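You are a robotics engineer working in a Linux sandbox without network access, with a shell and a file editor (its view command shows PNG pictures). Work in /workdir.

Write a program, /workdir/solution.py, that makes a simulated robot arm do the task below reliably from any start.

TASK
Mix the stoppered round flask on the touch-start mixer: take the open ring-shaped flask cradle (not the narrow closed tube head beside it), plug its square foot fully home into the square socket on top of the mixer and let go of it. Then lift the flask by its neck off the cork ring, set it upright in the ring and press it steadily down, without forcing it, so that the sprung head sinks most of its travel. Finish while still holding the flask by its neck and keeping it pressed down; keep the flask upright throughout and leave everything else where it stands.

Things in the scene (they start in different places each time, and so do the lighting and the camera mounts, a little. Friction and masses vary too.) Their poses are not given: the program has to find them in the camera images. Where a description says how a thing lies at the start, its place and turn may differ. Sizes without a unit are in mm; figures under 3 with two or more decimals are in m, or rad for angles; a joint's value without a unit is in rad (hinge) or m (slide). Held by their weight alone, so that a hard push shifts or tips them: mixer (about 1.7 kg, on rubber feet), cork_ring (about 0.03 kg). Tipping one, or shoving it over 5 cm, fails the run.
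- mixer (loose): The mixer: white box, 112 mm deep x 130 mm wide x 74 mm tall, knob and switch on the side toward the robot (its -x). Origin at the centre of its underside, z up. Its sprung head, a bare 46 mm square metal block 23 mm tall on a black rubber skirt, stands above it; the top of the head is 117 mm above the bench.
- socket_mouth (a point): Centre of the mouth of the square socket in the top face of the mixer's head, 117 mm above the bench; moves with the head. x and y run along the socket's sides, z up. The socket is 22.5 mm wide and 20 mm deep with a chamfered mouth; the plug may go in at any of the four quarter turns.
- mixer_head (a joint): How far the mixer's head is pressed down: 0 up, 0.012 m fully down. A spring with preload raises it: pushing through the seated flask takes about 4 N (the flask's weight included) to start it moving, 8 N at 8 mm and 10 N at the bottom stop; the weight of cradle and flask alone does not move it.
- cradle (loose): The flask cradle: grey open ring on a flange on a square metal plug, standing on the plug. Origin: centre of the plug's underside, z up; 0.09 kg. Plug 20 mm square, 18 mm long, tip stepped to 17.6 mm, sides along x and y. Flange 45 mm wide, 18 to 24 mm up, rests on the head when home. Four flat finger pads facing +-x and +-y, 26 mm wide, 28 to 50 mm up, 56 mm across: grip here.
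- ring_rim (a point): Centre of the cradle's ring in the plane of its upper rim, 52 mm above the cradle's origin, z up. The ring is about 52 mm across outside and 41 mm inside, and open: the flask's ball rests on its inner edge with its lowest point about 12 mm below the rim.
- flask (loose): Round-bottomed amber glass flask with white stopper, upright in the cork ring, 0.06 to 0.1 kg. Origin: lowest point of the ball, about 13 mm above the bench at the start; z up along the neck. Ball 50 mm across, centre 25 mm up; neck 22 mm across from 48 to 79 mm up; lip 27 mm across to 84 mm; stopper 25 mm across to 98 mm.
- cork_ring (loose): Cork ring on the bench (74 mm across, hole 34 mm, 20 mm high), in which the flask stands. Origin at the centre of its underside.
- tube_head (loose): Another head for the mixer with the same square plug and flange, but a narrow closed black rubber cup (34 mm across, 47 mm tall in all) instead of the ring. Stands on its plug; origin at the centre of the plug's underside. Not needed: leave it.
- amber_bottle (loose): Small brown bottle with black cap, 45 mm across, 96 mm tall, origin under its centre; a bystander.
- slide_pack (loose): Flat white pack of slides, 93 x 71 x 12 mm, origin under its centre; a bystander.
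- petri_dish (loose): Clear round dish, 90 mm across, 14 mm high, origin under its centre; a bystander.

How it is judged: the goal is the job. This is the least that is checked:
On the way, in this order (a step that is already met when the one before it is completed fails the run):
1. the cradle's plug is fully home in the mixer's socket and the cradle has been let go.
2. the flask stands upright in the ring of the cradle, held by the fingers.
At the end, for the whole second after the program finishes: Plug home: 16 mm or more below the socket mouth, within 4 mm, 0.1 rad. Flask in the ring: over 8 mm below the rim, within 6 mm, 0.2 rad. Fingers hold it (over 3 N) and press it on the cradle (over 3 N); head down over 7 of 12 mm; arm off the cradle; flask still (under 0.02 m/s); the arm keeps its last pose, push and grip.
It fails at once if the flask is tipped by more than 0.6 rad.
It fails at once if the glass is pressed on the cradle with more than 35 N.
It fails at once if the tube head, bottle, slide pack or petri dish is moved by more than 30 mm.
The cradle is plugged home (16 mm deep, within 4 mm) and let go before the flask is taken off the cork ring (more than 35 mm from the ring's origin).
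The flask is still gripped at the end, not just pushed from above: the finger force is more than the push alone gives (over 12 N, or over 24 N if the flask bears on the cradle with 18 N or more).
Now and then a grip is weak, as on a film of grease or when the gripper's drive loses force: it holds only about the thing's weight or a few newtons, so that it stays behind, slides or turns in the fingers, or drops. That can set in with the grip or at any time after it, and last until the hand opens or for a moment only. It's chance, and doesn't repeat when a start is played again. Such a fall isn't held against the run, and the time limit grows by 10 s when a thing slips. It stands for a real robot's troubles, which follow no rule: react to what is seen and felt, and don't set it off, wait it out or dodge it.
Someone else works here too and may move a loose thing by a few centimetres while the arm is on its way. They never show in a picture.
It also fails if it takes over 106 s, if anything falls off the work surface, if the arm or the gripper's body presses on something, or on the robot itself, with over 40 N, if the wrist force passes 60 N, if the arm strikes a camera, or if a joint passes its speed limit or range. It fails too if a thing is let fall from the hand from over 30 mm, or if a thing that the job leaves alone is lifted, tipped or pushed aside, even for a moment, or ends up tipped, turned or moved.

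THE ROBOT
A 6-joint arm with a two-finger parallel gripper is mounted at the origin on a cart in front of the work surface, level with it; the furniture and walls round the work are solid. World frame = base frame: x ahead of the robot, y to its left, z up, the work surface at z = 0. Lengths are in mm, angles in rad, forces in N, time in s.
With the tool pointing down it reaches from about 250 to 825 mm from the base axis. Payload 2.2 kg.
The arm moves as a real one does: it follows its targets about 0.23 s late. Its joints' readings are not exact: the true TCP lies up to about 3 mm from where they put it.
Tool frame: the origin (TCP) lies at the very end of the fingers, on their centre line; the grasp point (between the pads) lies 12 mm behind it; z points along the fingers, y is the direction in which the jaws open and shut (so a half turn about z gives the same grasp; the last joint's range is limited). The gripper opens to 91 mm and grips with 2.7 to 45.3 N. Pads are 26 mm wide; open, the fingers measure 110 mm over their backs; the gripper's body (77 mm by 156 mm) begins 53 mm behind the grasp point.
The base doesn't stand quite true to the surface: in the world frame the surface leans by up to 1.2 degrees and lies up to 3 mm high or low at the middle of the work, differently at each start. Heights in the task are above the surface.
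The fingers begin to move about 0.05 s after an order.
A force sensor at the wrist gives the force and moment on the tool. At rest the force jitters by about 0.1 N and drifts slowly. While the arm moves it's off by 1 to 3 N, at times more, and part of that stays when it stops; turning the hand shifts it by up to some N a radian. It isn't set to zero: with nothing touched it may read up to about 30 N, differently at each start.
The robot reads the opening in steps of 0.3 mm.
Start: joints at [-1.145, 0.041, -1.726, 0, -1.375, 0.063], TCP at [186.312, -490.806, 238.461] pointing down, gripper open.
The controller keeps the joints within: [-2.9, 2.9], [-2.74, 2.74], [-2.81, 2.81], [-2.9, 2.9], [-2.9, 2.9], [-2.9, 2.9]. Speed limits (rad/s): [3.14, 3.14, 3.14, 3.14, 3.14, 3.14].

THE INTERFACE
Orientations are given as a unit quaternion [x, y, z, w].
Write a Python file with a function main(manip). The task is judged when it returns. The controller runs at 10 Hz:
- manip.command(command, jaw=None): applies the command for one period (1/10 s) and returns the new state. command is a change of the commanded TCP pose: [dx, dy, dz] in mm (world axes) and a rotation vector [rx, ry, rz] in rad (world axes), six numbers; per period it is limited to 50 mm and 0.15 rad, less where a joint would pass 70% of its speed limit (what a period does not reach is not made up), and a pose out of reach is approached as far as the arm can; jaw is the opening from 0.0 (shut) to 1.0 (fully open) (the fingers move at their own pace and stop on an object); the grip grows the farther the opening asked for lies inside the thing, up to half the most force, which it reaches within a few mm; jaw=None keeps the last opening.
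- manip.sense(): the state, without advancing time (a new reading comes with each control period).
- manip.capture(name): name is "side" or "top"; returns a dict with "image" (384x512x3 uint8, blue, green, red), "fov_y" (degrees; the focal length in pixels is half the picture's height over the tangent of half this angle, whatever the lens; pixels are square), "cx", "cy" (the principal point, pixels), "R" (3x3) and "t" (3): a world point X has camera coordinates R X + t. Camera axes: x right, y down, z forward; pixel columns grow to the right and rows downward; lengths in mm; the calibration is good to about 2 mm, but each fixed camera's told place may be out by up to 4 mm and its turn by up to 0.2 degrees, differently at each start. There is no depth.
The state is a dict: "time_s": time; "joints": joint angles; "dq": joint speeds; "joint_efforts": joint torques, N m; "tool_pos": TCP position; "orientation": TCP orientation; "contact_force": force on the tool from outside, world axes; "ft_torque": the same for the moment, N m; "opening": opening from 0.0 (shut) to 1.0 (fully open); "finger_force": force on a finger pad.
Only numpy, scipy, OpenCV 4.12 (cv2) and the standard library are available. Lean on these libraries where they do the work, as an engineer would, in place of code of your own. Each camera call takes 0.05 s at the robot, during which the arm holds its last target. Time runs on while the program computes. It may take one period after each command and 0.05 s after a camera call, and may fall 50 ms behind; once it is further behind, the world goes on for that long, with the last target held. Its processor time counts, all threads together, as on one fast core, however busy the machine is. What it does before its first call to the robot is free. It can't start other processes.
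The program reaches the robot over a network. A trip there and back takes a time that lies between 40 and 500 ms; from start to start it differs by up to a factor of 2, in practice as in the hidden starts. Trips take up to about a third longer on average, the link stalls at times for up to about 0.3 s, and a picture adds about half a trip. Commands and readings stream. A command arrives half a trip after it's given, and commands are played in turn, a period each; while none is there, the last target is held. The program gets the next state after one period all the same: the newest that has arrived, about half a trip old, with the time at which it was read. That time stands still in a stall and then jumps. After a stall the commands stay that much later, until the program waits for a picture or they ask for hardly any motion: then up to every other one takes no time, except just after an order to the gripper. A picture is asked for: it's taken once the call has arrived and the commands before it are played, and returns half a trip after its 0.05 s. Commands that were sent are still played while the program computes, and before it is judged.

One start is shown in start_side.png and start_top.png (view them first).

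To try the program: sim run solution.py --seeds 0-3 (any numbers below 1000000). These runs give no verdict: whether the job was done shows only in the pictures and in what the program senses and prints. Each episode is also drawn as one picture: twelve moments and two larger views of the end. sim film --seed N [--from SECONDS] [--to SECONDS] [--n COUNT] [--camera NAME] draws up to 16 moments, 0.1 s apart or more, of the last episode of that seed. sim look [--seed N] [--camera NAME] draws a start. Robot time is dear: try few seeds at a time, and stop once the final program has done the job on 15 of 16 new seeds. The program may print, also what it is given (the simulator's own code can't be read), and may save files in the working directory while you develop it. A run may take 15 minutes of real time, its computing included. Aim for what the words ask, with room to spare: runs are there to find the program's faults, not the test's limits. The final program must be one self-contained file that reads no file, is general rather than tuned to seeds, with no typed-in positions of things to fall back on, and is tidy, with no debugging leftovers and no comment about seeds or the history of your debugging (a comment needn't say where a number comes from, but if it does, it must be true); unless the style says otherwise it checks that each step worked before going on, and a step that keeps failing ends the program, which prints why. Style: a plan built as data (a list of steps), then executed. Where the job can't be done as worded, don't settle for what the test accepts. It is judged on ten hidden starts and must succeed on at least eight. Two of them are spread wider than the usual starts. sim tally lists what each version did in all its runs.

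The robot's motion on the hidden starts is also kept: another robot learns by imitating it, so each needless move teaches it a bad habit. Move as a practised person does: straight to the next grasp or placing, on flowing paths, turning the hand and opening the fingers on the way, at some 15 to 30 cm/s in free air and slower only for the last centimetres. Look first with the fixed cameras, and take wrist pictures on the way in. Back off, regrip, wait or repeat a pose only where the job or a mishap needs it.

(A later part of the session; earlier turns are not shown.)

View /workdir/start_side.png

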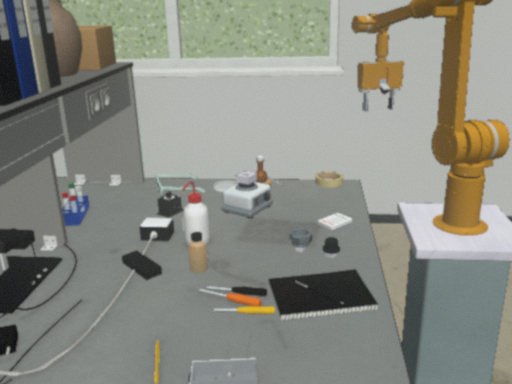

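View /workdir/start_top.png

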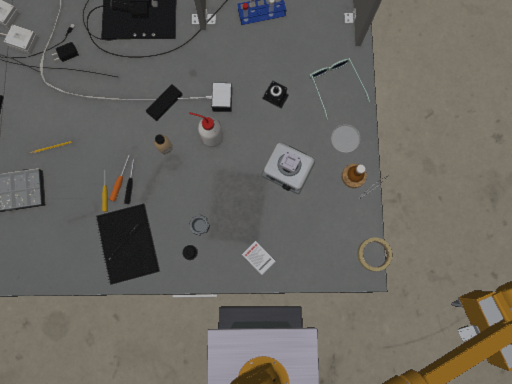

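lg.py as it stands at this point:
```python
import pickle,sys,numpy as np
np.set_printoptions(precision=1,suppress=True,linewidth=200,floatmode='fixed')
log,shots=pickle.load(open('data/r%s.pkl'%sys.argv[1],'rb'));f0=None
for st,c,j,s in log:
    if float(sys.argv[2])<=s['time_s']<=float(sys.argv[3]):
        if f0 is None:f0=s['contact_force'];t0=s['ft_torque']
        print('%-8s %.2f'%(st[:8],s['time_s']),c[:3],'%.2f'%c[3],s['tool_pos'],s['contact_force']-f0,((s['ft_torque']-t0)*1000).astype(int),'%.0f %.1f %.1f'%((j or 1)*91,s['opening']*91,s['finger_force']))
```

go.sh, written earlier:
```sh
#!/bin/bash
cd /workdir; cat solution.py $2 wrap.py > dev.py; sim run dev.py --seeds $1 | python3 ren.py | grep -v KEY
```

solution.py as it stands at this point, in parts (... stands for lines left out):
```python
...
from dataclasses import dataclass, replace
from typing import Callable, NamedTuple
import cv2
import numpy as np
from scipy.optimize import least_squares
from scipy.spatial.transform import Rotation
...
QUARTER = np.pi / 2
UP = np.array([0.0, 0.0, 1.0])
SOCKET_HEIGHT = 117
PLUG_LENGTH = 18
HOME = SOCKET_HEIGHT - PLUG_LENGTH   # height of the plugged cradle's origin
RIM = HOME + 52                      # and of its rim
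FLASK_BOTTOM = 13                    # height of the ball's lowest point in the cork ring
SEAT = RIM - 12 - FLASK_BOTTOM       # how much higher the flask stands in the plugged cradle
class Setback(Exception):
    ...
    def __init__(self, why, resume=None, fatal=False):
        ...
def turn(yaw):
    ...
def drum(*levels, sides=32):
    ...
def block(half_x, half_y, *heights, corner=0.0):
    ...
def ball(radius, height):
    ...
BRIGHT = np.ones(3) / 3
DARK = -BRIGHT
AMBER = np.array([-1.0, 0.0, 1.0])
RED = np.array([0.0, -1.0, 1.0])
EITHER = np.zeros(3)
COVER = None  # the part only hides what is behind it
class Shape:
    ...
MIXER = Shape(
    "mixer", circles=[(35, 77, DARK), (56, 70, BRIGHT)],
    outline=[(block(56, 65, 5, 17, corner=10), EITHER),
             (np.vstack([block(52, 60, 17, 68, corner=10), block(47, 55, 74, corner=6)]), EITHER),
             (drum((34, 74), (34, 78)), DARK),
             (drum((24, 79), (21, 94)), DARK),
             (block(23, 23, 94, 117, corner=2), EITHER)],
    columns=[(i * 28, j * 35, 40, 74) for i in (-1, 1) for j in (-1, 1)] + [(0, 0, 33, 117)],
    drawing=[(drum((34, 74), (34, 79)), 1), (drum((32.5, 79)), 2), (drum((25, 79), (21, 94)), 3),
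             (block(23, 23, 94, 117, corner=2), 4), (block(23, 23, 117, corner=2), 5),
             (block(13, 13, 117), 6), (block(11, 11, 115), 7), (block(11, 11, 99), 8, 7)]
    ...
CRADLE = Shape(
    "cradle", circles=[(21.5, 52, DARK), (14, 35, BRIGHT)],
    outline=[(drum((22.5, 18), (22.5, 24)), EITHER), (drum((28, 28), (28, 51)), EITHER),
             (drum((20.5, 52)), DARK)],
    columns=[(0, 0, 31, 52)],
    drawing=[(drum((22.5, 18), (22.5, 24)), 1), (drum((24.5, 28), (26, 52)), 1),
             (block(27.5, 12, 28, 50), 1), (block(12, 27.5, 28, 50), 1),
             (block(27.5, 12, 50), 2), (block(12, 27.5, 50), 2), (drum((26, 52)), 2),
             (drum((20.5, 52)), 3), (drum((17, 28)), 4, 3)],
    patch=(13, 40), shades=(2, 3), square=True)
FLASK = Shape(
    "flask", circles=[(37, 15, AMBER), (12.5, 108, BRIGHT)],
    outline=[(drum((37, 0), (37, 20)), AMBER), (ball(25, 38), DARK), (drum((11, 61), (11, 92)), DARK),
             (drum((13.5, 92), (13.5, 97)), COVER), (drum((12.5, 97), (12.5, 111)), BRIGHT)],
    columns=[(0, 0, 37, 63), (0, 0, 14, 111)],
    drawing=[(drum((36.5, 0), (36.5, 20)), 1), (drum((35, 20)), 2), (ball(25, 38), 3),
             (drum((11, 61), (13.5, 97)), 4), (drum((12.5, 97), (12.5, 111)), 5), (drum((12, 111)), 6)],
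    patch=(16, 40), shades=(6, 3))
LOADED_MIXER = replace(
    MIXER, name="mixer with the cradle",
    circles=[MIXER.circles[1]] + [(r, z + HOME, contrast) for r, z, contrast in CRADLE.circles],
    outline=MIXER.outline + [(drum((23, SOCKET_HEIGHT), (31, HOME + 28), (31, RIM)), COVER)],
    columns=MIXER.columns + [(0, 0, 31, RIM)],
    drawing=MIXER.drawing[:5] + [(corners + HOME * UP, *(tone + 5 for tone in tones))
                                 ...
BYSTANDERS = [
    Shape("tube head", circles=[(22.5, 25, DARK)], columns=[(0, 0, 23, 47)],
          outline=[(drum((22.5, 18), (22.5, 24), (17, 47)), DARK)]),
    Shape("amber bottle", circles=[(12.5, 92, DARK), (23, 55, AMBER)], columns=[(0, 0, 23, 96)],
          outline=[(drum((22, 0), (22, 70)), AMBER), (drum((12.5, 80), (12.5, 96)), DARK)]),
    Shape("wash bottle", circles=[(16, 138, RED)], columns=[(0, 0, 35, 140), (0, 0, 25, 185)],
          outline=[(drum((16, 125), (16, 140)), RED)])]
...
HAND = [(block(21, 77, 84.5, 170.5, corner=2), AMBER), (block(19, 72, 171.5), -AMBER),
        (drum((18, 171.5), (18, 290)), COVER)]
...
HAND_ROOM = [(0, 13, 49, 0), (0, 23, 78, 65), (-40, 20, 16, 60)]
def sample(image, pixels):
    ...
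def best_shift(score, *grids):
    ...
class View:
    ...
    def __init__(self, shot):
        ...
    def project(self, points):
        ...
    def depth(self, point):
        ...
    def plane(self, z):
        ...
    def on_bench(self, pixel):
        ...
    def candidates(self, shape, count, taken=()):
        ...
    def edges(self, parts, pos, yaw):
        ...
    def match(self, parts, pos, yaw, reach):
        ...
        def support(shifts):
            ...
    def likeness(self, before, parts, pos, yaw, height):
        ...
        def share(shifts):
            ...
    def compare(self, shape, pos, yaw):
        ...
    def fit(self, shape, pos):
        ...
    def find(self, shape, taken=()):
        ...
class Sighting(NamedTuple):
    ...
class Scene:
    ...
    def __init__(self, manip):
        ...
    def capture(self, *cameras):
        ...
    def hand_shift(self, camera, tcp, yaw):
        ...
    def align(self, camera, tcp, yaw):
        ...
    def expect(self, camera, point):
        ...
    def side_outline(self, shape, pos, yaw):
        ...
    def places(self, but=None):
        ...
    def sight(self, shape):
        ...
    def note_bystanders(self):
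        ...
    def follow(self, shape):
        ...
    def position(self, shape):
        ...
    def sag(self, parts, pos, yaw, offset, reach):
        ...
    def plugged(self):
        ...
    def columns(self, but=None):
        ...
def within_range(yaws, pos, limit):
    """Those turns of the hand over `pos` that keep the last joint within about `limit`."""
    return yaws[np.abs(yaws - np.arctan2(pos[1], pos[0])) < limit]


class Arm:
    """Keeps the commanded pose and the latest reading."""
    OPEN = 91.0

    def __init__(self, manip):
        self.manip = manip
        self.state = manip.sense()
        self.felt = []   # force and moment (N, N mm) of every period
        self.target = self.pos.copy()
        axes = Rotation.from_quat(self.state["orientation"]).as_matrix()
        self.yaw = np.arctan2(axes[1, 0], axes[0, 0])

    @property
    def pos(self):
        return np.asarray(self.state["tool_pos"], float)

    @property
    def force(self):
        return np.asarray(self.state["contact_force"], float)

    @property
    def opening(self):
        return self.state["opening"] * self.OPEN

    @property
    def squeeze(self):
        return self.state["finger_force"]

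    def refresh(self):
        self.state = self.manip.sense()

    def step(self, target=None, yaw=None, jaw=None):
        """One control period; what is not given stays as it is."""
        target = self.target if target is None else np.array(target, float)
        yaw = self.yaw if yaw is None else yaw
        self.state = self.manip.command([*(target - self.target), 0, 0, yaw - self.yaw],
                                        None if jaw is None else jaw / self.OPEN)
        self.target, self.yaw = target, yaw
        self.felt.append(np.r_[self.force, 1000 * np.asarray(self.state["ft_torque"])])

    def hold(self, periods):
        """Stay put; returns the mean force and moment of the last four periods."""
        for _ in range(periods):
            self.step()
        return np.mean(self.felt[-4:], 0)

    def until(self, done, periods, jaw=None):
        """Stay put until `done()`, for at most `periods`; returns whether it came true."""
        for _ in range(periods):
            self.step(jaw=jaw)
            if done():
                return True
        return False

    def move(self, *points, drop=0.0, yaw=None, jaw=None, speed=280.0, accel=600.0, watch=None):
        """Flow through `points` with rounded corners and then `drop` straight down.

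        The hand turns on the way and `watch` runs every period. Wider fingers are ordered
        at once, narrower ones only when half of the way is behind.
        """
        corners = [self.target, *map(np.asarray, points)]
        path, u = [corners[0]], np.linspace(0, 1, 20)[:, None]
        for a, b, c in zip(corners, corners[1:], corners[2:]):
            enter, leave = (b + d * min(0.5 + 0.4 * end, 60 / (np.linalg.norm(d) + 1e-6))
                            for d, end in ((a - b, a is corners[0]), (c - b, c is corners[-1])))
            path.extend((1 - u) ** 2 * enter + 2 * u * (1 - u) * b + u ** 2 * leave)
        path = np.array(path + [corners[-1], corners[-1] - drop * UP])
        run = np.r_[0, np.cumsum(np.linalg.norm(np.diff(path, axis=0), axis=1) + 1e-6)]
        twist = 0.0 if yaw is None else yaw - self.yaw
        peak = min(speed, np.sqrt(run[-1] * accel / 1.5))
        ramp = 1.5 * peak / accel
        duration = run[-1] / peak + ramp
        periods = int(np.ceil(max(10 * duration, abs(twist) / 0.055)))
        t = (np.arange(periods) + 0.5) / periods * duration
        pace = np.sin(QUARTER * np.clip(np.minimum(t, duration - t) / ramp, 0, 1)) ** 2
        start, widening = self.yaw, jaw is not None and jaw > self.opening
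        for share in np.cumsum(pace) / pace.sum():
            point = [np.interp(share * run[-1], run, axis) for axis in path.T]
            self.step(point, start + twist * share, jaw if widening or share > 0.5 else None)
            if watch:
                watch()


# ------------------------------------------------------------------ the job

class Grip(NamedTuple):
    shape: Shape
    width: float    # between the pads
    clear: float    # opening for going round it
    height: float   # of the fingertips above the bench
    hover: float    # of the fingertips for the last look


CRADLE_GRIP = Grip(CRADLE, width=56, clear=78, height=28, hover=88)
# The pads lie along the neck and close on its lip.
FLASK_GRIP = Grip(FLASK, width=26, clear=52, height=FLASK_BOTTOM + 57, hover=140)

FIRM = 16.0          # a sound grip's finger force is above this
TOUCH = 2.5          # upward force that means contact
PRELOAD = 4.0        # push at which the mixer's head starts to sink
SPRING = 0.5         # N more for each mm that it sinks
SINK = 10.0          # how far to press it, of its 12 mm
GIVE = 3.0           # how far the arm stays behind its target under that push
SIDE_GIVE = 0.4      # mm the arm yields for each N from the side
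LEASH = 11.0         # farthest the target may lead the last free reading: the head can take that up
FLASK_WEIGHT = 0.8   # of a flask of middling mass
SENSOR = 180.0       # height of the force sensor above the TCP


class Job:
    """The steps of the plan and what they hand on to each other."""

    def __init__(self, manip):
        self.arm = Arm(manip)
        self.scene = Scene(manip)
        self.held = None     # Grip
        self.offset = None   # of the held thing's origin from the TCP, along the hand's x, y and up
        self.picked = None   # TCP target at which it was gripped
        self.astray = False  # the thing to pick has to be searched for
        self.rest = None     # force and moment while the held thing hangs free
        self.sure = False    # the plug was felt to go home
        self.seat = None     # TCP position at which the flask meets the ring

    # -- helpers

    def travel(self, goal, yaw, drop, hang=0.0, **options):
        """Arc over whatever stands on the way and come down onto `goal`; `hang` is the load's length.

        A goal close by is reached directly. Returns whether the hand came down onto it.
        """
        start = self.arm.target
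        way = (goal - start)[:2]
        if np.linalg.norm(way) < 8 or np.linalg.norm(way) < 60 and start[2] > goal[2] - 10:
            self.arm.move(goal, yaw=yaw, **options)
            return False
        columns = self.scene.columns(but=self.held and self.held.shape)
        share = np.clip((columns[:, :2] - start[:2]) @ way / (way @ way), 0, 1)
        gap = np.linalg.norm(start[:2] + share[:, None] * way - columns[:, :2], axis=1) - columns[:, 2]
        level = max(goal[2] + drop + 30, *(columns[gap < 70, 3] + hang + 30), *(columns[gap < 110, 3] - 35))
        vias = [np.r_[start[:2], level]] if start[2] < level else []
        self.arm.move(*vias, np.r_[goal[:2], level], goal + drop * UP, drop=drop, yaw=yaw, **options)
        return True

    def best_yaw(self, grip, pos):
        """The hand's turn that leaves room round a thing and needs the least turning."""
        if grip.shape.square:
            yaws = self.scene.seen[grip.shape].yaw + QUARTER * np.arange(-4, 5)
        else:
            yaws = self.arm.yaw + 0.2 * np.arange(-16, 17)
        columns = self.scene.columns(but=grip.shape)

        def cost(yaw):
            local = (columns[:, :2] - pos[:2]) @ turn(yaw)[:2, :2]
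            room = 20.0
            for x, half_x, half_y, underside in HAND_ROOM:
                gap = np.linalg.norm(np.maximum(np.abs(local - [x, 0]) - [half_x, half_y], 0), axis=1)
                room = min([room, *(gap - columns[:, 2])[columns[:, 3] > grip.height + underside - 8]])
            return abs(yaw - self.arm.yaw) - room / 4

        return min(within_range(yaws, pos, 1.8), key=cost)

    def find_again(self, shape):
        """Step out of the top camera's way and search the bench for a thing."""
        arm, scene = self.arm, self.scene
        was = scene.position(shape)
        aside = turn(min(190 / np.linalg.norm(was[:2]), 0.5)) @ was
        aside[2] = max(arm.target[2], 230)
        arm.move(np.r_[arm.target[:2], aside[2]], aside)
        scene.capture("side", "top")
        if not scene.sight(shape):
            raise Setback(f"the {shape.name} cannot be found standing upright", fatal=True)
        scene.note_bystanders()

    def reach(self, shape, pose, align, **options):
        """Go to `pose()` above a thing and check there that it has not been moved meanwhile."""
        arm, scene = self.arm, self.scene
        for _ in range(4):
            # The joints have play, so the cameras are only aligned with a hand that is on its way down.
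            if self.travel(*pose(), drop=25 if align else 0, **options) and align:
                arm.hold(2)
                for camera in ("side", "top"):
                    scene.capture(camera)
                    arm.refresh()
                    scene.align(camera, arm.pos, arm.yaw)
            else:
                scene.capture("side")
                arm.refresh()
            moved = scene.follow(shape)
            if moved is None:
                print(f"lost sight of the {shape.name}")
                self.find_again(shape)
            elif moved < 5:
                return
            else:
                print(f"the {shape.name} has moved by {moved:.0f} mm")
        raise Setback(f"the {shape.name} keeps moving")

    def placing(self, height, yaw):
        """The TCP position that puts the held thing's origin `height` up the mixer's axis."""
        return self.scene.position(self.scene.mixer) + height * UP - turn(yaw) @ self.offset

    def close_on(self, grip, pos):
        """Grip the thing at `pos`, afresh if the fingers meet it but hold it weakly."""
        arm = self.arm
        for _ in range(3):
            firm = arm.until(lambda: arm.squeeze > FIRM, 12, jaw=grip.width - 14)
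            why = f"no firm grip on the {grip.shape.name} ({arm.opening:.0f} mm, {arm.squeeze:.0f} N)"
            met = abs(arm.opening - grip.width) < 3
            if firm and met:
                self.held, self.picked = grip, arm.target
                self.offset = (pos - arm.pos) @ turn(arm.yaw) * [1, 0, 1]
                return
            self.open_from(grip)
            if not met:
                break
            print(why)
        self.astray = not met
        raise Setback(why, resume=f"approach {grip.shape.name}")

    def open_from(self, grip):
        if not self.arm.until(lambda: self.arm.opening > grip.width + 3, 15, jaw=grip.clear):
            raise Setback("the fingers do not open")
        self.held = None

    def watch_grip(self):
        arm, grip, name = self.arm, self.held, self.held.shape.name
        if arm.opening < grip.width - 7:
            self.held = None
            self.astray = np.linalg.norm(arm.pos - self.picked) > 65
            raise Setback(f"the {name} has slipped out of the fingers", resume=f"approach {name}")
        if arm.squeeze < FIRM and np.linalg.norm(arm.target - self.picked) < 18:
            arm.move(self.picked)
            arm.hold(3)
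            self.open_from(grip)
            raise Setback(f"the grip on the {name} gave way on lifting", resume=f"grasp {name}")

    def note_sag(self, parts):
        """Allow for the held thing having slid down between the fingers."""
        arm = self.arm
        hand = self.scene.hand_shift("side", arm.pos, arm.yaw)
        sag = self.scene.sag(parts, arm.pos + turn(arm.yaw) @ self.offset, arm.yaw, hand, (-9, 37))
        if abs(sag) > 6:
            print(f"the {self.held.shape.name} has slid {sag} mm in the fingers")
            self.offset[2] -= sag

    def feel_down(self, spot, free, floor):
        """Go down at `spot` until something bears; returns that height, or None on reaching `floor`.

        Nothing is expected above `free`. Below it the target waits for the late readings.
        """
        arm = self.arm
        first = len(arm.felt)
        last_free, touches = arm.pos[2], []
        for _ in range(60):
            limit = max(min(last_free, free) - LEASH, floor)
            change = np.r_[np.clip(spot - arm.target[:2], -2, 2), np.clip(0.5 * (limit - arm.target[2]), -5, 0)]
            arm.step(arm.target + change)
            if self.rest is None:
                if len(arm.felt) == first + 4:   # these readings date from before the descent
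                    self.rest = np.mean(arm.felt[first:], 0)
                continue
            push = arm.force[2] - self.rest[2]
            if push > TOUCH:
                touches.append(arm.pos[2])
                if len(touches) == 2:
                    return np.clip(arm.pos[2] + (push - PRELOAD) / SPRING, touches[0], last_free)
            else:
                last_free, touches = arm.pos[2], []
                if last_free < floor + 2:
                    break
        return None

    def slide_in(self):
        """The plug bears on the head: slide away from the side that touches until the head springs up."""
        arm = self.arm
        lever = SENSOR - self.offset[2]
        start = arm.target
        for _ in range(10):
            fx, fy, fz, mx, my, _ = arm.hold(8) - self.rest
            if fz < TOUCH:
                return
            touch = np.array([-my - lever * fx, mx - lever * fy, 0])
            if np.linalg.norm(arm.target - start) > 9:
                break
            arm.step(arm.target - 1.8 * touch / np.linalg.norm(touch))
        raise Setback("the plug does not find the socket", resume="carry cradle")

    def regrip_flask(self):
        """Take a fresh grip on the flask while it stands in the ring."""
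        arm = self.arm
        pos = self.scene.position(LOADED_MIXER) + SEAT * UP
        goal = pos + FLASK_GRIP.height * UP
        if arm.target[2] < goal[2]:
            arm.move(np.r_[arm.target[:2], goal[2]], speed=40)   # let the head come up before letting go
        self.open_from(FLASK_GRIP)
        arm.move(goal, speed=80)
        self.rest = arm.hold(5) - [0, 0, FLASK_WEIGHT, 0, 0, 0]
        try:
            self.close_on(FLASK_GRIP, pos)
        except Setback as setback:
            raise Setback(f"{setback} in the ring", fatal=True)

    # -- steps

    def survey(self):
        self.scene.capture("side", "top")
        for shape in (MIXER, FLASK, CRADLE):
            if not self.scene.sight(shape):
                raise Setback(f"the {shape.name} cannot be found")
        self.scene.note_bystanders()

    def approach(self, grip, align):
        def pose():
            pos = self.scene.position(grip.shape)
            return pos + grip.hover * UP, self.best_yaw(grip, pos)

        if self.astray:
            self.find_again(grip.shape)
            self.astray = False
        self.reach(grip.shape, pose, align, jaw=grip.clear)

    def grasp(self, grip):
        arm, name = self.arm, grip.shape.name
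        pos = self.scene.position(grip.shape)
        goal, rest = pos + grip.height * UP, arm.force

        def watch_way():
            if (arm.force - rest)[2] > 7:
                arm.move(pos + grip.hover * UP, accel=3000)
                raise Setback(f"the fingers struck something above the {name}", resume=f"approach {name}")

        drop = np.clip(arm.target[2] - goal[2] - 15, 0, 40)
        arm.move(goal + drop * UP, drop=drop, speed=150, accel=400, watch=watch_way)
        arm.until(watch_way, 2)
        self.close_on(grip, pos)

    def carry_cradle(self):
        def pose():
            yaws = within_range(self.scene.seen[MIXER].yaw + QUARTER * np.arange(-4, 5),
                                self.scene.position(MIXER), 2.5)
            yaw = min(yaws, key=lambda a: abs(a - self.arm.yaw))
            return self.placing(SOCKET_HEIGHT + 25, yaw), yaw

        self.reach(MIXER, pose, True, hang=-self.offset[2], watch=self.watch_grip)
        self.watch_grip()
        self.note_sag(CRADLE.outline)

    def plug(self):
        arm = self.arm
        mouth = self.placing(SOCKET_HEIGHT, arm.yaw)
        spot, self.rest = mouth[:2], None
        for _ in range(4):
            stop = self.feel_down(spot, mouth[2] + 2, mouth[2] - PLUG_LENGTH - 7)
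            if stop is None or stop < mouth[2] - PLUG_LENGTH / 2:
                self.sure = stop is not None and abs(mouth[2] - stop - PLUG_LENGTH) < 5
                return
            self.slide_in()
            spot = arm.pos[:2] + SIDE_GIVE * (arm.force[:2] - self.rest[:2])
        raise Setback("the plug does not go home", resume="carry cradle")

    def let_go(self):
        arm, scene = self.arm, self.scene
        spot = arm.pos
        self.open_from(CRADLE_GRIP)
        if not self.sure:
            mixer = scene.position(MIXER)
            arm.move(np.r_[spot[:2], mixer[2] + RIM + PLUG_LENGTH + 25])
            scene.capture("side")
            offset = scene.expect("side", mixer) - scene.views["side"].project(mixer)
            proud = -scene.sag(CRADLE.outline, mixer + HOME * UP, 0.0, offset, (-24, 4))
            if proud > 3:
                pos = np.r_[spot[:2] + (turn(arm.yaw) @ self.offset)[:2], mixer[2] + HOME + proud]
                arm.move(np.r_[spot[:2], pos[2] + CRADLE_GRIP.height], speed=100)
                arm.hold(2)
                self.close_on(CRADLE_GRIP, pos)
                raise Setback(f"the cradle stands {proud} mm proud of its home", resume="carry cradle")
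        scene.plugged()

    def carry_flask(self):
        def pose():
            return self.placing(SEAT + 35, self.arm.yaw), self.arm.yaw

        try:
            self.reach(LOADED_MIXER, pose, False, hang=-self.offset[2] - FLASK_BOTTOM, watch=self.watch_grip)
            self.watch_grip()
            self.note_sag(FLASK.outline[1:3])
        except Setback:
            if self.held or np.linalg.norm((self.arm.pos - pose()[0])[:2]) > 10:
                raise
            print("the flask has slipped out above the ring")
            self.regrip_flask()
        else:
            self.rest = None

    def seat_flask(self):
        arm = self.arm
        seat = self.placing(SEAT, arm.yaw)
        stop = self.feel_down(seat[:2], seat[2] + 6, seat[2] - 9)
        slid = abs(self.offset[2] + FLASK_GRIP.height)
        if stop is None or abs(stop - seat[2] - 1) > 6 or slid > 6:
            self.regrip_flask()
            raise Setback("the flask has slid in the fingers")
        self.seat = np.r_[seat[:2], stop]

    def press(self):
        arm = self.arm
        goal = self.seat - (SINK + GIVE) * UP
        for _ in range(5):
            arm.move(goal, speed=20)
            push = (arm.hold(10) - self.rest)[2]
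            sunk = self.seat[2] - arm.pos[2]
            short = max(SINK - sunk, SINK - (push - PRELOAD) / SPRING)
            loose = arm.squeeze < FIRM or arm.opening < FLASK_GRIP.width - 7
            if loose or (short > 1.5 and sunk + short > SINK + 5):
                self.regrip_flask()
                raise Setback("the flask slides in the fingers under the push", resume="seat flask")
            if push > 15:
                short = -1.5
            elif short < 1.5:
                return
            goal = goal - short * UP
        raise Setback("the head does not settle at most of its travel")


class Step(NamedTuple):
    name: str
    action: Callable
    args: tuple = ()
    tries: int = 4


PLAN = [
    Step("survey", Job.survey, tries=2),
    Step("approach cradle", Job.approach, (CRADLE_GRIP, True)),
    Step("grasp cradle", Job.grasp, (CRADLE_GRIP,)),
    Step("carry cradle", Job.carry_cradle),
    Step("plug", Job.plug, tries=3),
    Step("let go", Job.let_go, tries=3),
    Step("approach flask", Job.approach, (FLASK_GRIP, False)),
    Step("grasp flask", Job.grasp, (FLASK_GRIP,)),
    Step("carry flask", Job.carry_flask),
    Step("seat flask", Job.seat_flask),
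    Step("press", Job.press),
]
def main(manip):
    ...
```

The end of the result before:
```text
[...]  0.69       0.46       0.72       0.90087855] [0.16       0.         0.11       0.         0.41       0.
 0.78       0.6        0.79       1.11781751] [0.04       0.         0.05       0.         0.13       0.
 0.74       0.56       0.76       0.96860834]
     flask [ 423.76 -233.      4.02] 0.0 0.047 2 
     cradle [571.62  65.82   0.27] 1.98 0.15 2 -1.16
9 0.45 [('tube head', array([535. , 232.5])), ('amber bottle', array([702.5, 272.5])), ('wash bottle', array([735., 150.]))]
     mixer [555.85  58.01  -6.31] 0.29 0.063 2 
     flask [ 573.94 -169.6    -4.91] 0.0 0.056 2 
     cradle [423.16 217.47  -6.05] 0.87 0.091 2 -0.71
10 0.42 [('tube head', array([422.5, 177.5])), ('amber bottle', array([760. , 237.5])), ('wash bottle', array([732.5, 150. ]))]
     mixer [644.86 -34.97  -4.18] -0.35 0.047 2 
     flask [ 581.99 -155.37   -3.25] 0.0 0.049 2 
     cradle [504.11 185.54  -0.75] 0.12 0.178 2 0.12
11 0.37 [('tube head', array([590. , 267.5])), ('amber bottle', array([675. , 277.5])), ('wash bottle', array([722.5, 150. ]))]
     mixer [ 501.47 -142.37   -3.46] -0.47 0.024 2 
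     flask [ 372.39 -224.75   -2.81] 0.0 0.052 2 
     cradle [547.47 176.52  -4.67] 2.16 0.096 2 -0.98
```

```bash
cd /workdir && cat > inj.py <<'E'

# ---- fault injection
def _fake_move(job, shape, d):
    sc=job.scene; s=sc.seen[shape]; px={}; vs={}
    import copy
    for c,v in s.views.items():
        H=v.plane(shape.patch[1]); M=H@np.array([[1,0,d[0]],[0,1,d[1]],[0,0,1.]])@np.linalg.inv(H)
        w=copy.copy(v); w.image=cv2.warpPerspective(v.image,M,(512,384)); vs[c]=w
        px[c]=v.project(v.on_bench(s.pixels[c])+[*d,0])
    sc.seen[shape]=Sighting(px,s.yaw,vs)
def _weak(job, after=0):
    arm=job.arm; step=Arm.step; n=[0]; w=arm.opening
    def f(target=None,yaw=None,jaw=None):
        n[0]+=1
        if jaw is not None and jaw>w: del arm.step
        elif n[0]>after: jaw=w+SLACK
        step(arm,target,yaw,jaw)
    arm.step=f
def _lose(job):
    def f(shape):
        del job.scene.follow
    job.scene.follow=f
def _inject(table):
    global PLAN
    def w(st):
        def f(job,*a):
            for g in table.pop(st.name,[]): print('INJECT',st.name); g(job)
            return st.action(job,*a)
        return st._replace(action=f)
    PLAN=[w(s) for s in PLAN]
SLACK=0.3
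E
cat inj.py > f1.py; cat >> f1.py <<'E'
_inject({'approach cradle':[lambda j:_fake_move(j,MIXER,(20,-18)),lambda j:_fake_move(j,FLASK,(-22,15))],'press':[_weak]})
E
cat inj.py > f2.py; cat >> f2.py <<'E'
_inject({'carry cradle':[_weak],'plug':[_weak],'carry flask':[_lose],'seat flask':[_weak]})
E
./go.sh 20 f1.py; ./go.sh 21 f2.py
```

```text
seed 20: ran (37.43 s, 0.25 s of it while the program computed)
  peaks (forces smoothed over 0.04 s; joint_speed as a share of its limit): {'wrist_N': 8.34, 'joint_speed': 0.21}; upsets: ['cradle was moved 26 mm at 4.4 s']
  printed:
    1.0 INJECT approach cradle
    1.0 INJECT approach cradle
    6.9 the cradle has moved by 27 mm
    14.7 the mixer has moved by 27 mm
    21.6 the flask has moved by 27 mm
    28.8 INJECT press
    32.4 press: the flask slides in the fingers under the push
    35.8 done: the flask is held pressed down in the cradle
    survey@0.0 approach_cradle@1.0 grasp_cradle@8.0 carry_cradle@9.9 plug@15.8 let_go@18.3 approach_flask@18.8 grasp_flask@22.7 carry_flask@24.7 seat_flask@27.4 press@28.8 seat_flask@32.4 press@33.3
seed 20 drawn, picture: /workdir/pics/film_45_20.png
1 run
seed 21: ran (35.2 s, 0.36 s of it while the program computed)
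  peaks (forces smoothed over 0.04 s; joint_speed as a share of its limit): {'wrist_N': 8.17, 'joint_speed': 0.23}
  printed:
    7.1 INJECT carry cradle
    8.2 carry cradle: the grip on the cradle gave way on lifting
    12.5 INJECT plug
    19.4 INJECT carry flask
    22.3 lost sight of the mixer with the cradle
    26.6 INJECT seat flask
    31.4 press: the flask slides in the fingers under the push
    33.6 done: the flask is held pressed down in the cradle
    survey@0.0 approach_cradle@0.9 grasp_cradle@5.3 carry_cradle@7.1 grasp_cradle@8.2 carry_cradle@9.1 plug@12.5 let_go@14.6 approach_flask@15.0 grasp_flask@17.4 carry_flask@19.4 seat_flask@26.6 press@28.0 seat_flask@31.4 press@32.3
seed 21 drawn, picture: /workdir/pics/film_46_21.png
1 run
```

View /workdir/pics/film_46_21.png

```bash
cd /workdir && python3 lg.py 21 12.4 15.4; echo; python3 lg.py 21 26.5 35
```

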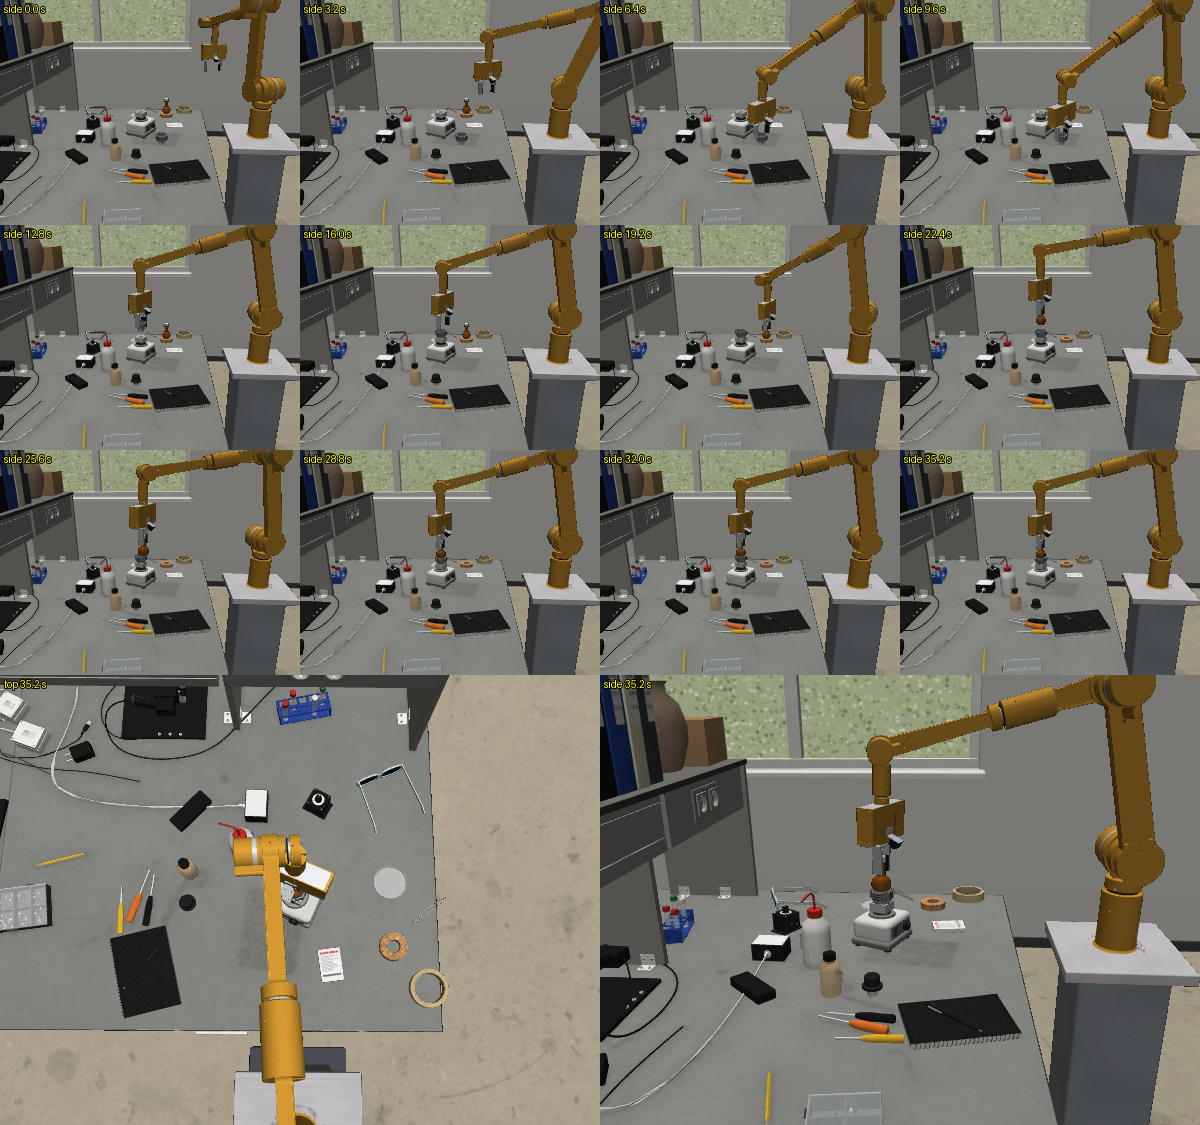

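```text
plug     12.52 [591.2  11.5 169.6] -0.41 [592.3   9.7 175.5] [0.0 0.0 0.0] [0 0 0] 56 55.7 22.6
plug     12.68 [591.2  11.5 164.6] -0.41 [592.3   9.7 175.5] [-0.0  0.2  0.1] [ 4 11  5] 56 55.7 22.6
plug     12.78 [591.2  11.5 159.6] -0.41 [592.3   9.7 175.4] [-0.1  0.1  0.3] [ 4 16 10] 56 55.7 22.6
plug     12.88 [591.2  11.5 154.6] -0.41 [592.3   9.7 174.5] [ 0.1 -0.2  0.4] [ 1 -7 27] 56 56.0 15.5
plug     12.97 [591.2  11.5 149.6] -0.41 [591.8   9.7 171.7] [-0.2 -0.0  0.5] [-3 14 11] 56 56.0 2.2
plug     13.07 [591.2  11.5 144.6] -0.41 [591.6   9.7 168.0] [-0.1  0.0  0.2] [15 11 26] 56 56.0 2.1
plug     13.18 [591.2  11.5 142.1] -0.41 [591.4   9.6 163.2] [-0.3  0.3  0.1] [19 -2 39] 56 56.0 2.1
plug     13.28 [591.2  11.5 140.8] -0.41 [591.4   9.6 158.5] [-0.7 -0.5  0.5] [-9  9 18] 56 56.0 2.1
plug     13.38 [591.2  11.5 140.1] -0.41 [591.4   9.7 153.7] [ 0.2 -0.2 -0.1] [-9 10 28] 56 56.0 2.1
plug     13.47 [591.2  11.5 139.8] -0.41 [591.3  10.1 149.4] [-0.1  0.1  0.1] [  7 -11  32] 56 56.0 2.1
plug     13.57 [591.2  11.5 139.1] -0.41 [591.3  10.6 145.7] [ 0.4 -0.4  0.2] [-20 -64  13] 56 56.0 2.1
plug     13.68 [591.2  11.5 136.9] -0.41 [591.4  10.9 143.4] [ 0.1 -0.5 -0.0] [-23 -80  26] 56 56.0 2.1
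plug     13.76 [591.2  11.5 134.6] -0.41 [591.5  11.0 142.3] [ 0.6 -0.3 -0.1] [-48 -98  13] 56 56.0 2.1
plug     13.87 [591.2  11.5 133.0] -0.41 [591.5  11.1 141.4] [ 0.5 -0.3  0.2] [ -37 -113   26] 56 56.0 2.1
plug     13.97 [591.2  11.5 131.7] -0.41 [591.5  11.2 140.5] [ 0.8 -0.1  0.5] [-46 -94   9] 56 56.0 2.1
plug     14.05 [591.2  11.5 130.6] -0.41 [591.5  11.2 139.3] [ 0.7 -0.3  0.3] [ -64 -125   11] 56 56.0 2.1
plug     14.17 [591.2  11.5 129.5] -0.41 [591.5  11.2 137.1] [ 1.1 -0.3  0.4] [ -69 -139   11] 56 56.0 2.1
plug     14.28 [591.2  11.5 127.8] -0.41 [591.4  11.2 135.1] [ 0.4 -0.2  0.5] [ -77 -141   16] 56 56.0 1.9
plug     14.37 [591.2  11.5 126.0] -0.41 [591.2  11.2 133.6] [ 0.0 -0.1  0.6] [-18   1  24] 56 56.0 0.1
plug     14.47 [591.2  11.5 124.7] -0.41 [591.4  11.2 132.9] [-0.8  0.1  4.0] [-64 143  19] 56 56.0 1.4
plug     14.57 [591.2  11.5 124.1] -0.41 [591.7  11.2 132.0] [-0.8 -0.6  5.3] [-177  163   28] 56 56.0 1.9
let go   14.68 [591.2  11.5 124.1] -0.41 [591.8  11.2 130.5] [-1.1 -0.9  5.5] [-224  149   13] 78 56.0 2.2
let go   14.77 [591.2  11.5 124.1] -0.41 [591.8  11.2 128.9] [-0.6 -1.2  5.5] [-271   92   45] 78 56.0 2.2
let go   14.87 [591.2  11.5 124.1] -0.41 [591.5  11.2 126.8] [0.2 1.0 3.5] [124 -71  11] 78 56.0 1.1
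let go   14.97 [591.2  11.5 124.1] -0.41 [590.8  11.2 124.9] [-0.0  0.1  0.9] [11 -4 21] 78 59.7 0.0
approach 15.06 [591.2  11.5 124.4] -0.41 [590.7  11.1 124.3] [-0.1 -0.1  1.0] [ 3 17 25] 78 68.8 0.0
approach 15.14 [591.2  11.5 127.1] -0.41 [590.8  11.2 124.3] [-0.2  0.0  0.8] [ 2 -9 35] 78 76.2 0.0
approach 15.27 [591.1  11.4 134.1] -0.41 [590.9  11.2 124.3] [-0.2 -0.1  0.9] [-11  -7  18] 78 78.0 0.0
approach 15.36 [590.4   9.7 146.5] -0.41 [590.9  11.2 124.3] [-0.0  0.0  0.8] [15 14  5] 78 78.0 0.0

seat fla 26.70 [591.2  12.0 229.4] -0.41 [591.6  12.3 236.8] [0.0 0.0 0.0] [0 0 0] 25 24.8 25.2
seat fla 26.82 [591.2  12.0 224.4] -0.41 [591.5  12.0 236.1] [ 0.2 -0.0  0.3] [ -6  -8 -11] 25 24.8 25.2
seat fla 26.90 [591.2  12.0 219.4] -0.41 [591.5  11.8 235.8] [0.1 0.3 0.3] [-12 -19  -7] 25 24.8 25.2
seat fla 27.01 [591.2  12.0 214.4] -0.41 [591.6  11.6 234.9] [-0.1  0.3  0.3] [  4 -21  -2] 25 24.8 25.2
seat fla 27.12 [591.2  12.0 209.4] -0.41 [591.5  11.5 232.2] [ 0.0 -0.1  0.5] [  8  -6 -12] 25 25.4 13.7
seat fla 27.21 [591.2  12.0 204.4] -0.41 [591.4  11.5 228.8] [0.5 0.3 0.4] [ 12   4 -16] 25 25.4 13.3
seat fla 27.31 [591.2  12.0 199.4] -0.41 [591.4  11.4 224.4] [ 0.0 -0.4  0.3] [ -6 -14  -4] 25 25.4 13.3
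seat fla 27.42 [591.2  12.0 196.9] -0.41 [591.3  11.4 219.3] [-0.1 -0.1  0.2] [13 -6 -5] 25 25.4 13.3
seat fla 27.49 [591.2  12.0 195.7] -0.41 [591.3  11.4 215.6] [0.2 0.2 0.1] [ -5 -14  -9] 25 25.4 13.3
seat fla 27.61 [591.2  12.0 195.0] -0.41 [591.3  11.4 209.9] [ 0.1 -0.1  0.0] [-20 -14   0] 25 25.4 13.3
seat fla 27.72 [591.2  12.0 194.7] -0.41 [591.3  11.4 204.6] [ 0.4 -0.0 -0.1] [ -3 -14  -9] 25 25.4 13.3
seat fla 27.81 [591.2  12.0 194.2] -0.41 [591.3  11.4 201.2] [0.4 0.4 0.6] [ 47 -56  -5] 25 25.4 13.3
seat fla 27.91 [591.2  12.0 192.3] -0.41 [591.8  11.4 199.8] [-0.3  0.0  4.8] [-50  61  -2] 25 25.4 13.1
seat fla 28.02 [591.2  12.0 191.3] -0.41 [591.9  11.4 198.4] [-0.5  0.0  5.8] [-55  70  -3] 25 25.4 13.1
press    28.09 [591.2  12.0 190.4] -0.41 [591.9  11.4 197.5] [-0.2 -0.1  5.9] [-53  39 -10] 25 25.4 13.1
press    28.21 [591.2  12.0 189.2] -0.41 [591.8  11.4 196.5] [ 0.1 -0.0  6.2] [-59  61 -17] 25 25.4 13.1
press    28.29 [591.2  12.0 188.2] -0.41 [591.9  11.4 195.6] [-0.1 -0.1  7.3] [-64  57 -24] 25 25.4 13.0
press    28.40 [591.2  12.0 188.2] -0.41 [591.9  11.4 194.5] [-0.3 -0.3  7.6] [-72  83 -19] 25 25.4 13.0
press    28.52 [591.2  12.0 188.2] -0.41 [592.0  11.4 193.5] [-0.4 -0.2  7.7] [-116   95  -22] 25 25.4 13.0
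press    28.61 [591.2  12.0 188.2] -0.41 [592.1  11.4 192.6] [-0.3 -0.8  8.2] [-104   91   -6] 25 25.4 13.0
press    28.72 [591.2  12.0 188.2] -0.41 [592.1  11.4 191.8] [-0.4 -0.6  8.8] [-126  110   -9] 25 25.4 13.0
press    28.81 [591.2  12.0 188.2] -0.41 [592.2  11.4 191.3] [-0.4 -0.6  8.7] [-128  120  -24] 25 25.4 13.0
press    28.88 [591.2  12.0 188.2] -0.41 [592.2  11.4 191.1] [-0.6 -0.7  9.1] [-145  121  -20] 25 25.4 13.0
press    29.00 [591.2  12.0 188.2] -0.41 [592.2  11.4 191.0] [-0.4 -0.7  9.0] [-165  137   -8] 25 25.4 13.0
press    29.11 [591.2  12.0 188.2] -0.41 [592.2  11.4 190.9] [-0.5 -0.7  9.1] [-160  128   -3] 25 25.4 13.0
press    29.22 [591.2  12.0 188.2] -0.41 [592.2  11.4 190.9] [-0.6 -0.8  9.1] [-157  125   -3] 25 25.4 13.0
press    29.32 [591.2  12.0 188.2] -0.41 [592.2  11.4 190.9] [-0.6 -0.8  9.3] [-134  136   -6] 25 25.4 13.0
press    29.40 [591.2  12.0 189.7] -0.41 [592.2  11.4 190.9] [-0.6 -0.7  9.0] [-166  130  -20] 25 25.4 13.0
press    29.51 [591.2  12.0 193.3] -0.41 [592.2  11.4 190.9] [-0.3 -0.6  9.2] [-169  137   -8] 25 25.4 13.0
press    29.59 [591.2  12.0 196.9] -0.41 [592.2  11.4 190.9] [-0.5 -0.9  9.0] [-152  140    1] 25 25.4 13.0
press    29.71 [591.2  12.0 198.4] -0.41 [592.2  11.4 190.9] [-0.4 -0.9  9.2] [-165  148  -16] 25 25.4 13.0
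press    29.81 [591.2  12.0 198.4] -0.41 [592.2  11.4 190.9] [-0.5 -0.7  9.1] [-156  138  -13] 52 25.4 13.0
press    29.89 [591.2  12.0 198.4] -0.41 [592.2  11.4 190.9] [-0.5 -0.6  9.1] [-167  124    3] 52 25.4 13.0
press    30.00 [591.2  12.0 198.4] -0.41 [591.8  11.4 190.9] [ 0.4 -0.1  8.8] [-67 -16   0] 52 25.4 12.9
press    30.12 [591.2  12.0 198.4] -0.41 [590.1  11.3 190.8] [1.3 0.4 2.2] [  95 -138  -20] 52 29.1 0.1
press    30.22 [590.9  12.1 198.4] -0.41 [588.6  11.2 190.7] [ 0.1  0.2 -0.0] [ -4 -19 -21] 52 39.2 0.0
press    30.28 [590.9  12.1 198.4] -0.41 [588.6  11.2 191.5] [ 0.2 -0.3  0.9] [-35 -15   5] 52 46.5 0.0
press    30.38 [590.9  12.1 198.4] -0.41 [589.6  11.5 194.2] [ 0.2 -0.1  0.9] [ -5 -15 -16] 52 51.4 0.0
press    30.46 [590.9  12.1 198.4] -0.41 [590.3  11.6 196.0] [ 0.3 -0.2  1.1] [ -9 -11 -21] 52 52.0 0.0
press    30.61 [590.9  12.1 198.4] -0.41 [590.9  11.6 198.0] [ 0.2 -0.1  1.0] [  7 -19 -35] 52 52.0 0.0
press    30.71 [590.9  12.1 198.4] -0.41 [590.9  11.6 198.6] [-0.0 -0.1  0.9] [  3 -18 -11] 52 52.0 0.0
press    30.82 [590.9  12.1 198.4] -0.41 [590.9  11.6 198.9] [ 0.3 -0.0  0.8] [-13 -12 -22] 12 52.0 0.0
press    30.91 [590.9  12.1 198.4] -0.41 [591.0  11.6 199.1] [0.3 0.0 1.0] [ 12 -22   5] 12 52.0 0.0
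press    31.01 [590.9  12.1 198.4] -0.41 [591.0  11.6 199.1] [ 0.4 -0.1  0.6] [ -7   4 -22] 12 52.0 0.0
press    31.11 [590.9  12.1 198.4] -0.41 [591.0  11.6 199.2] [ 0.4 -0.0  0.9] [ -6 -11 -24] 12 48.9 0.0
press    31.22 [590.9  12.1 198.4] -0.41 [591.0  11.6 199.2] [ 0.3 -0.2  0.8] [ -9 -12 -31] 12 38.2 0.0
press    31.32 [590.9  12.1 198.4] -0.41 [591.0  11.6 199.3] [ 0.2 -0.2  0.9] [-24   8 -22] 12 27.2 0.1
press    31.40 [590.9  12.1 198.4] -0.41 [591.0  11.6 199.3] [ 0.3 -0.3  0.8] [-87  17 -14] 12 24.8 22.7
seat fla 31.52 [591.2  12.0 194.3] -0.41 [591.0  11.6 199.3] [ 0.1 -0.3  1.0] [-72   2 -16] 12 24.8 22.6
seat fla 31.62 [591.2  12.0 192.3] -0.41 [591.0  11.6 199.3] [ 0.0 -0.2  0.9] [-80  12 -11] 12 24.8 22.6
seat fla 31.71 [591.2  12.0 191.3] -0.41 [591.0  11.6 199.3] [ 0.1 -0.3  0.9] [-80  14 -22] 12 24.8 22.6
seat fla 31.80 [591.2  12.0 190.8] -0.41 [591.0  11.6 199.3] [ 0.1 -0.4  0.8] [-62  24 -23] 12 24.8 22.6
seat fla 31.91 [591.2  12.0 190.5] -0.41 [591.0  11.6 199.3] [ 0.2 -0.3  0.9] [-82   7 -16] 12 24.8 22.6
seat fla 32.01 [591.2  12.0 190.4] -0.41 [591.3  11.6 199.3] [-0.3 -0.3  1.0] [-86  61 -22] 12 24.8 22.6
seat fla 32.12 [591.2  12.0 190.3] -0.41 [593.0  11.7 199.3] [-0.4 -0.0  1.4] [-136  137  -16] 12 24.8 22.7
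seat fla 32.20 [591.2  12.0 190.3] -0.41 [593.7  11.7 199.0] [-1.0 -1.1  4.6] [-233  221  -33] 12 24.8 22.6
seat fla 32.32 [591.2  12.0 190.3] -0.41 [593.4  11.7 196.6] [-1.3 -0.8  5.6] [-215  180  -25] 12 24.8 22.6
press    32.42 [591.2  12.0 189.0] -0.41 [592.7  11.7 194.5] [-0.3 -0.9  6.4] [-171   94  -18] 12 24.8 22.6
press    32.51 [591.2  12.0 187.6] -0.41 [592.6  11.7 193.8] [-0.2 -0.6  6.6] [-151   64  -10] 12 24.8 22.6
press    32.61 [591.2  12.0 186.3] -0.41 [592.6  11.7 193.7] [-0.2 -0.6  6.8] [-167   72    0] 12 24.8 22.6
press    32.69 [591.2  12.0 186.3] -0.41 [592.6  11.7 193.7] [-0.4 -0.8  6.9] [-181   88  -17] 12 24.8 22.6
press    32.76 [591.2  12.0 186.3] -0.41 [592.7  11.7 193.6] [-0.3 -0.9  7.1] [-194  126   -5] 12 24.8 22.6
press    32.92 [591.2  12.0 186.3] -0.41 [592.7  11.7 192.3] [-0.6 -1.0  7.6] [-179  108  -10] 12 24.8 22.6
press    33.00 [591.2  12.0 186.3] -0.41 [592.7  11.7 191.4] [-0.4 -1.1  8.4] [-216  115  -14] 12 24.8 22.6
press    33.11 [591.2  12.0 186.3] -0.41 [592.8  11.7 190.7] [-0.5 -1.0  8.5] [-231  116   -3] 12 24.8 22.6
press    33.20 [591.2  12.0 186.3] -0.41 [592.8  11.7 190.4] [-0.7 -1.1  8.4] [-241  144  -18] 12 24.8 22.6
press    33.32 [591.2  12.0 186.3] -0.41 [592.8  11.7 190.3] [-0.7 -1.0  8.6] [-254  133  -10] 12 24.8 22.6
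press    33.41 [591.2  12.0 186.3] -0.41 [592.8  11.7 190.2] [-0.6 -1.2  8.5] [-244  141  -13] 12 24.8 22.6
press    33.50 [591.2  12.0 186.3] -0.41 [592.8  11.7 190.2] [-0.7 -1.0  8.7] [-252  130  -28] 12 24.8 22.6
press    33.58 [591.2  12.0 186.3] -0.41 [592.8  11.7 190.2] [-0.6 -0.9  8.7] [-247  138  -15] 12 24.8 22.6
```

```bash
cd /workdir && python3 - <<'E'
s=open('solution.py').read()
def r(a,b):
    global s
    assert s.count(a)==1,a
    s=s.replace(a,b)
r('''        if arm.target[2] < goal[2]:
            arm.move(np.r_[arm.target[:2], goal[2]], speed=40)   # let the head come up before letting go
''','''        if arm.target[2] < goal[2]:   # let the head come up before letting go, or it tosses the flask
            arm.move(np.r_[arm.target[:2], goal[2]], speed=40)
            arm.until(lambda: arm.force[2] - self.rest[2] < PRELOAD + 1, 8)
''')
open('solution.py','w').write(s)
E
cat inj.py > f3.py; cat >> f3.py <<'E'
def _miss(j): j.offset[1]+=3.5
def _slack(j):
    global SLACK
    SLACK=1.1; _weak(j,4)
_inject({'plug':[_miss,_weak],'seat flask':[_slack]})
E
cat inj.py > f4.py; cat >> f4.py <<'E'
def _dropit(j):
    j.arm.step(j.arm.target-8*UP); j.arm.step(jaw=j.arm.opening+4); j.arm.hold(2); j.arm.step(jaw=j.held.width-14)
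def _stay(j):
    j.arm.step(jaw=60); j.arm.hold(2); j.arm.move(j.arm.target+30*UP); j.arm.step(jaw=42)
_inject({'seat flask':[_dropit]})
E
./go.sh 22 f3.py; ./go.sh 23 f4.py
```

```text
seed 22: ran (39.69 s, 0.1 s of it while the program computed)
  peaks (forces smoothed over 0.04 s; joint_speed as a share of its limit): {'wrist_N': 7.73, 'joint_speed': 0.23}
  printed:
    11.1 INJECT plug
    11.1 INJECT plug
    30.1 INJECT seat flask
    35.7 press: the flask slides in the fingers under the push
    38.0 done: the flask is held pressed down in the cradle
    survey@0.0 approach_cradle@1.0 grasp_cradle@5.6 carry_cradle@7.5 plug@11.1 let_go@20.3 approach_flask@22.5 grasp_flask@25.0 carry_flask@27.0 seat_flask@30.1 press@31.5 seat_flask@35.7 press@36.7
seed 22 drawn, picture: /workdir/pics/film_47_22.png
1 run
seed 23: ran (28.72 s, 0.23 s of it while the program computed)
  peaks (forces smoothed over 0.04 s; joint_speed as a share of its limit): {'wrist_N': 43.41, 'joint_speed': 0.27}; upsets: ['cradle was moved 27 mm at 3.8 s']
  printed:
    6.0 the cradle has moved by 26 mm
    21.3 INJECT seat flask
    25.1 seat flask: the flask has slid in the fingers
    27.2 done: the flask is held pressed down in the cradle
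    survey@0.0 approach_cradle@0.7 grasp_cradle@6.9 carry_cradle@8.7 plug@12.3 let_go@14.6 approach_flask@15.0 grasp_flask@16.9 carry_flask@18.9 seat_flask@21.3 seat_flask@25.1 press@25.9
seed 23 drawn, picture: /workdir/pics/film_48_23.png
1 run
```

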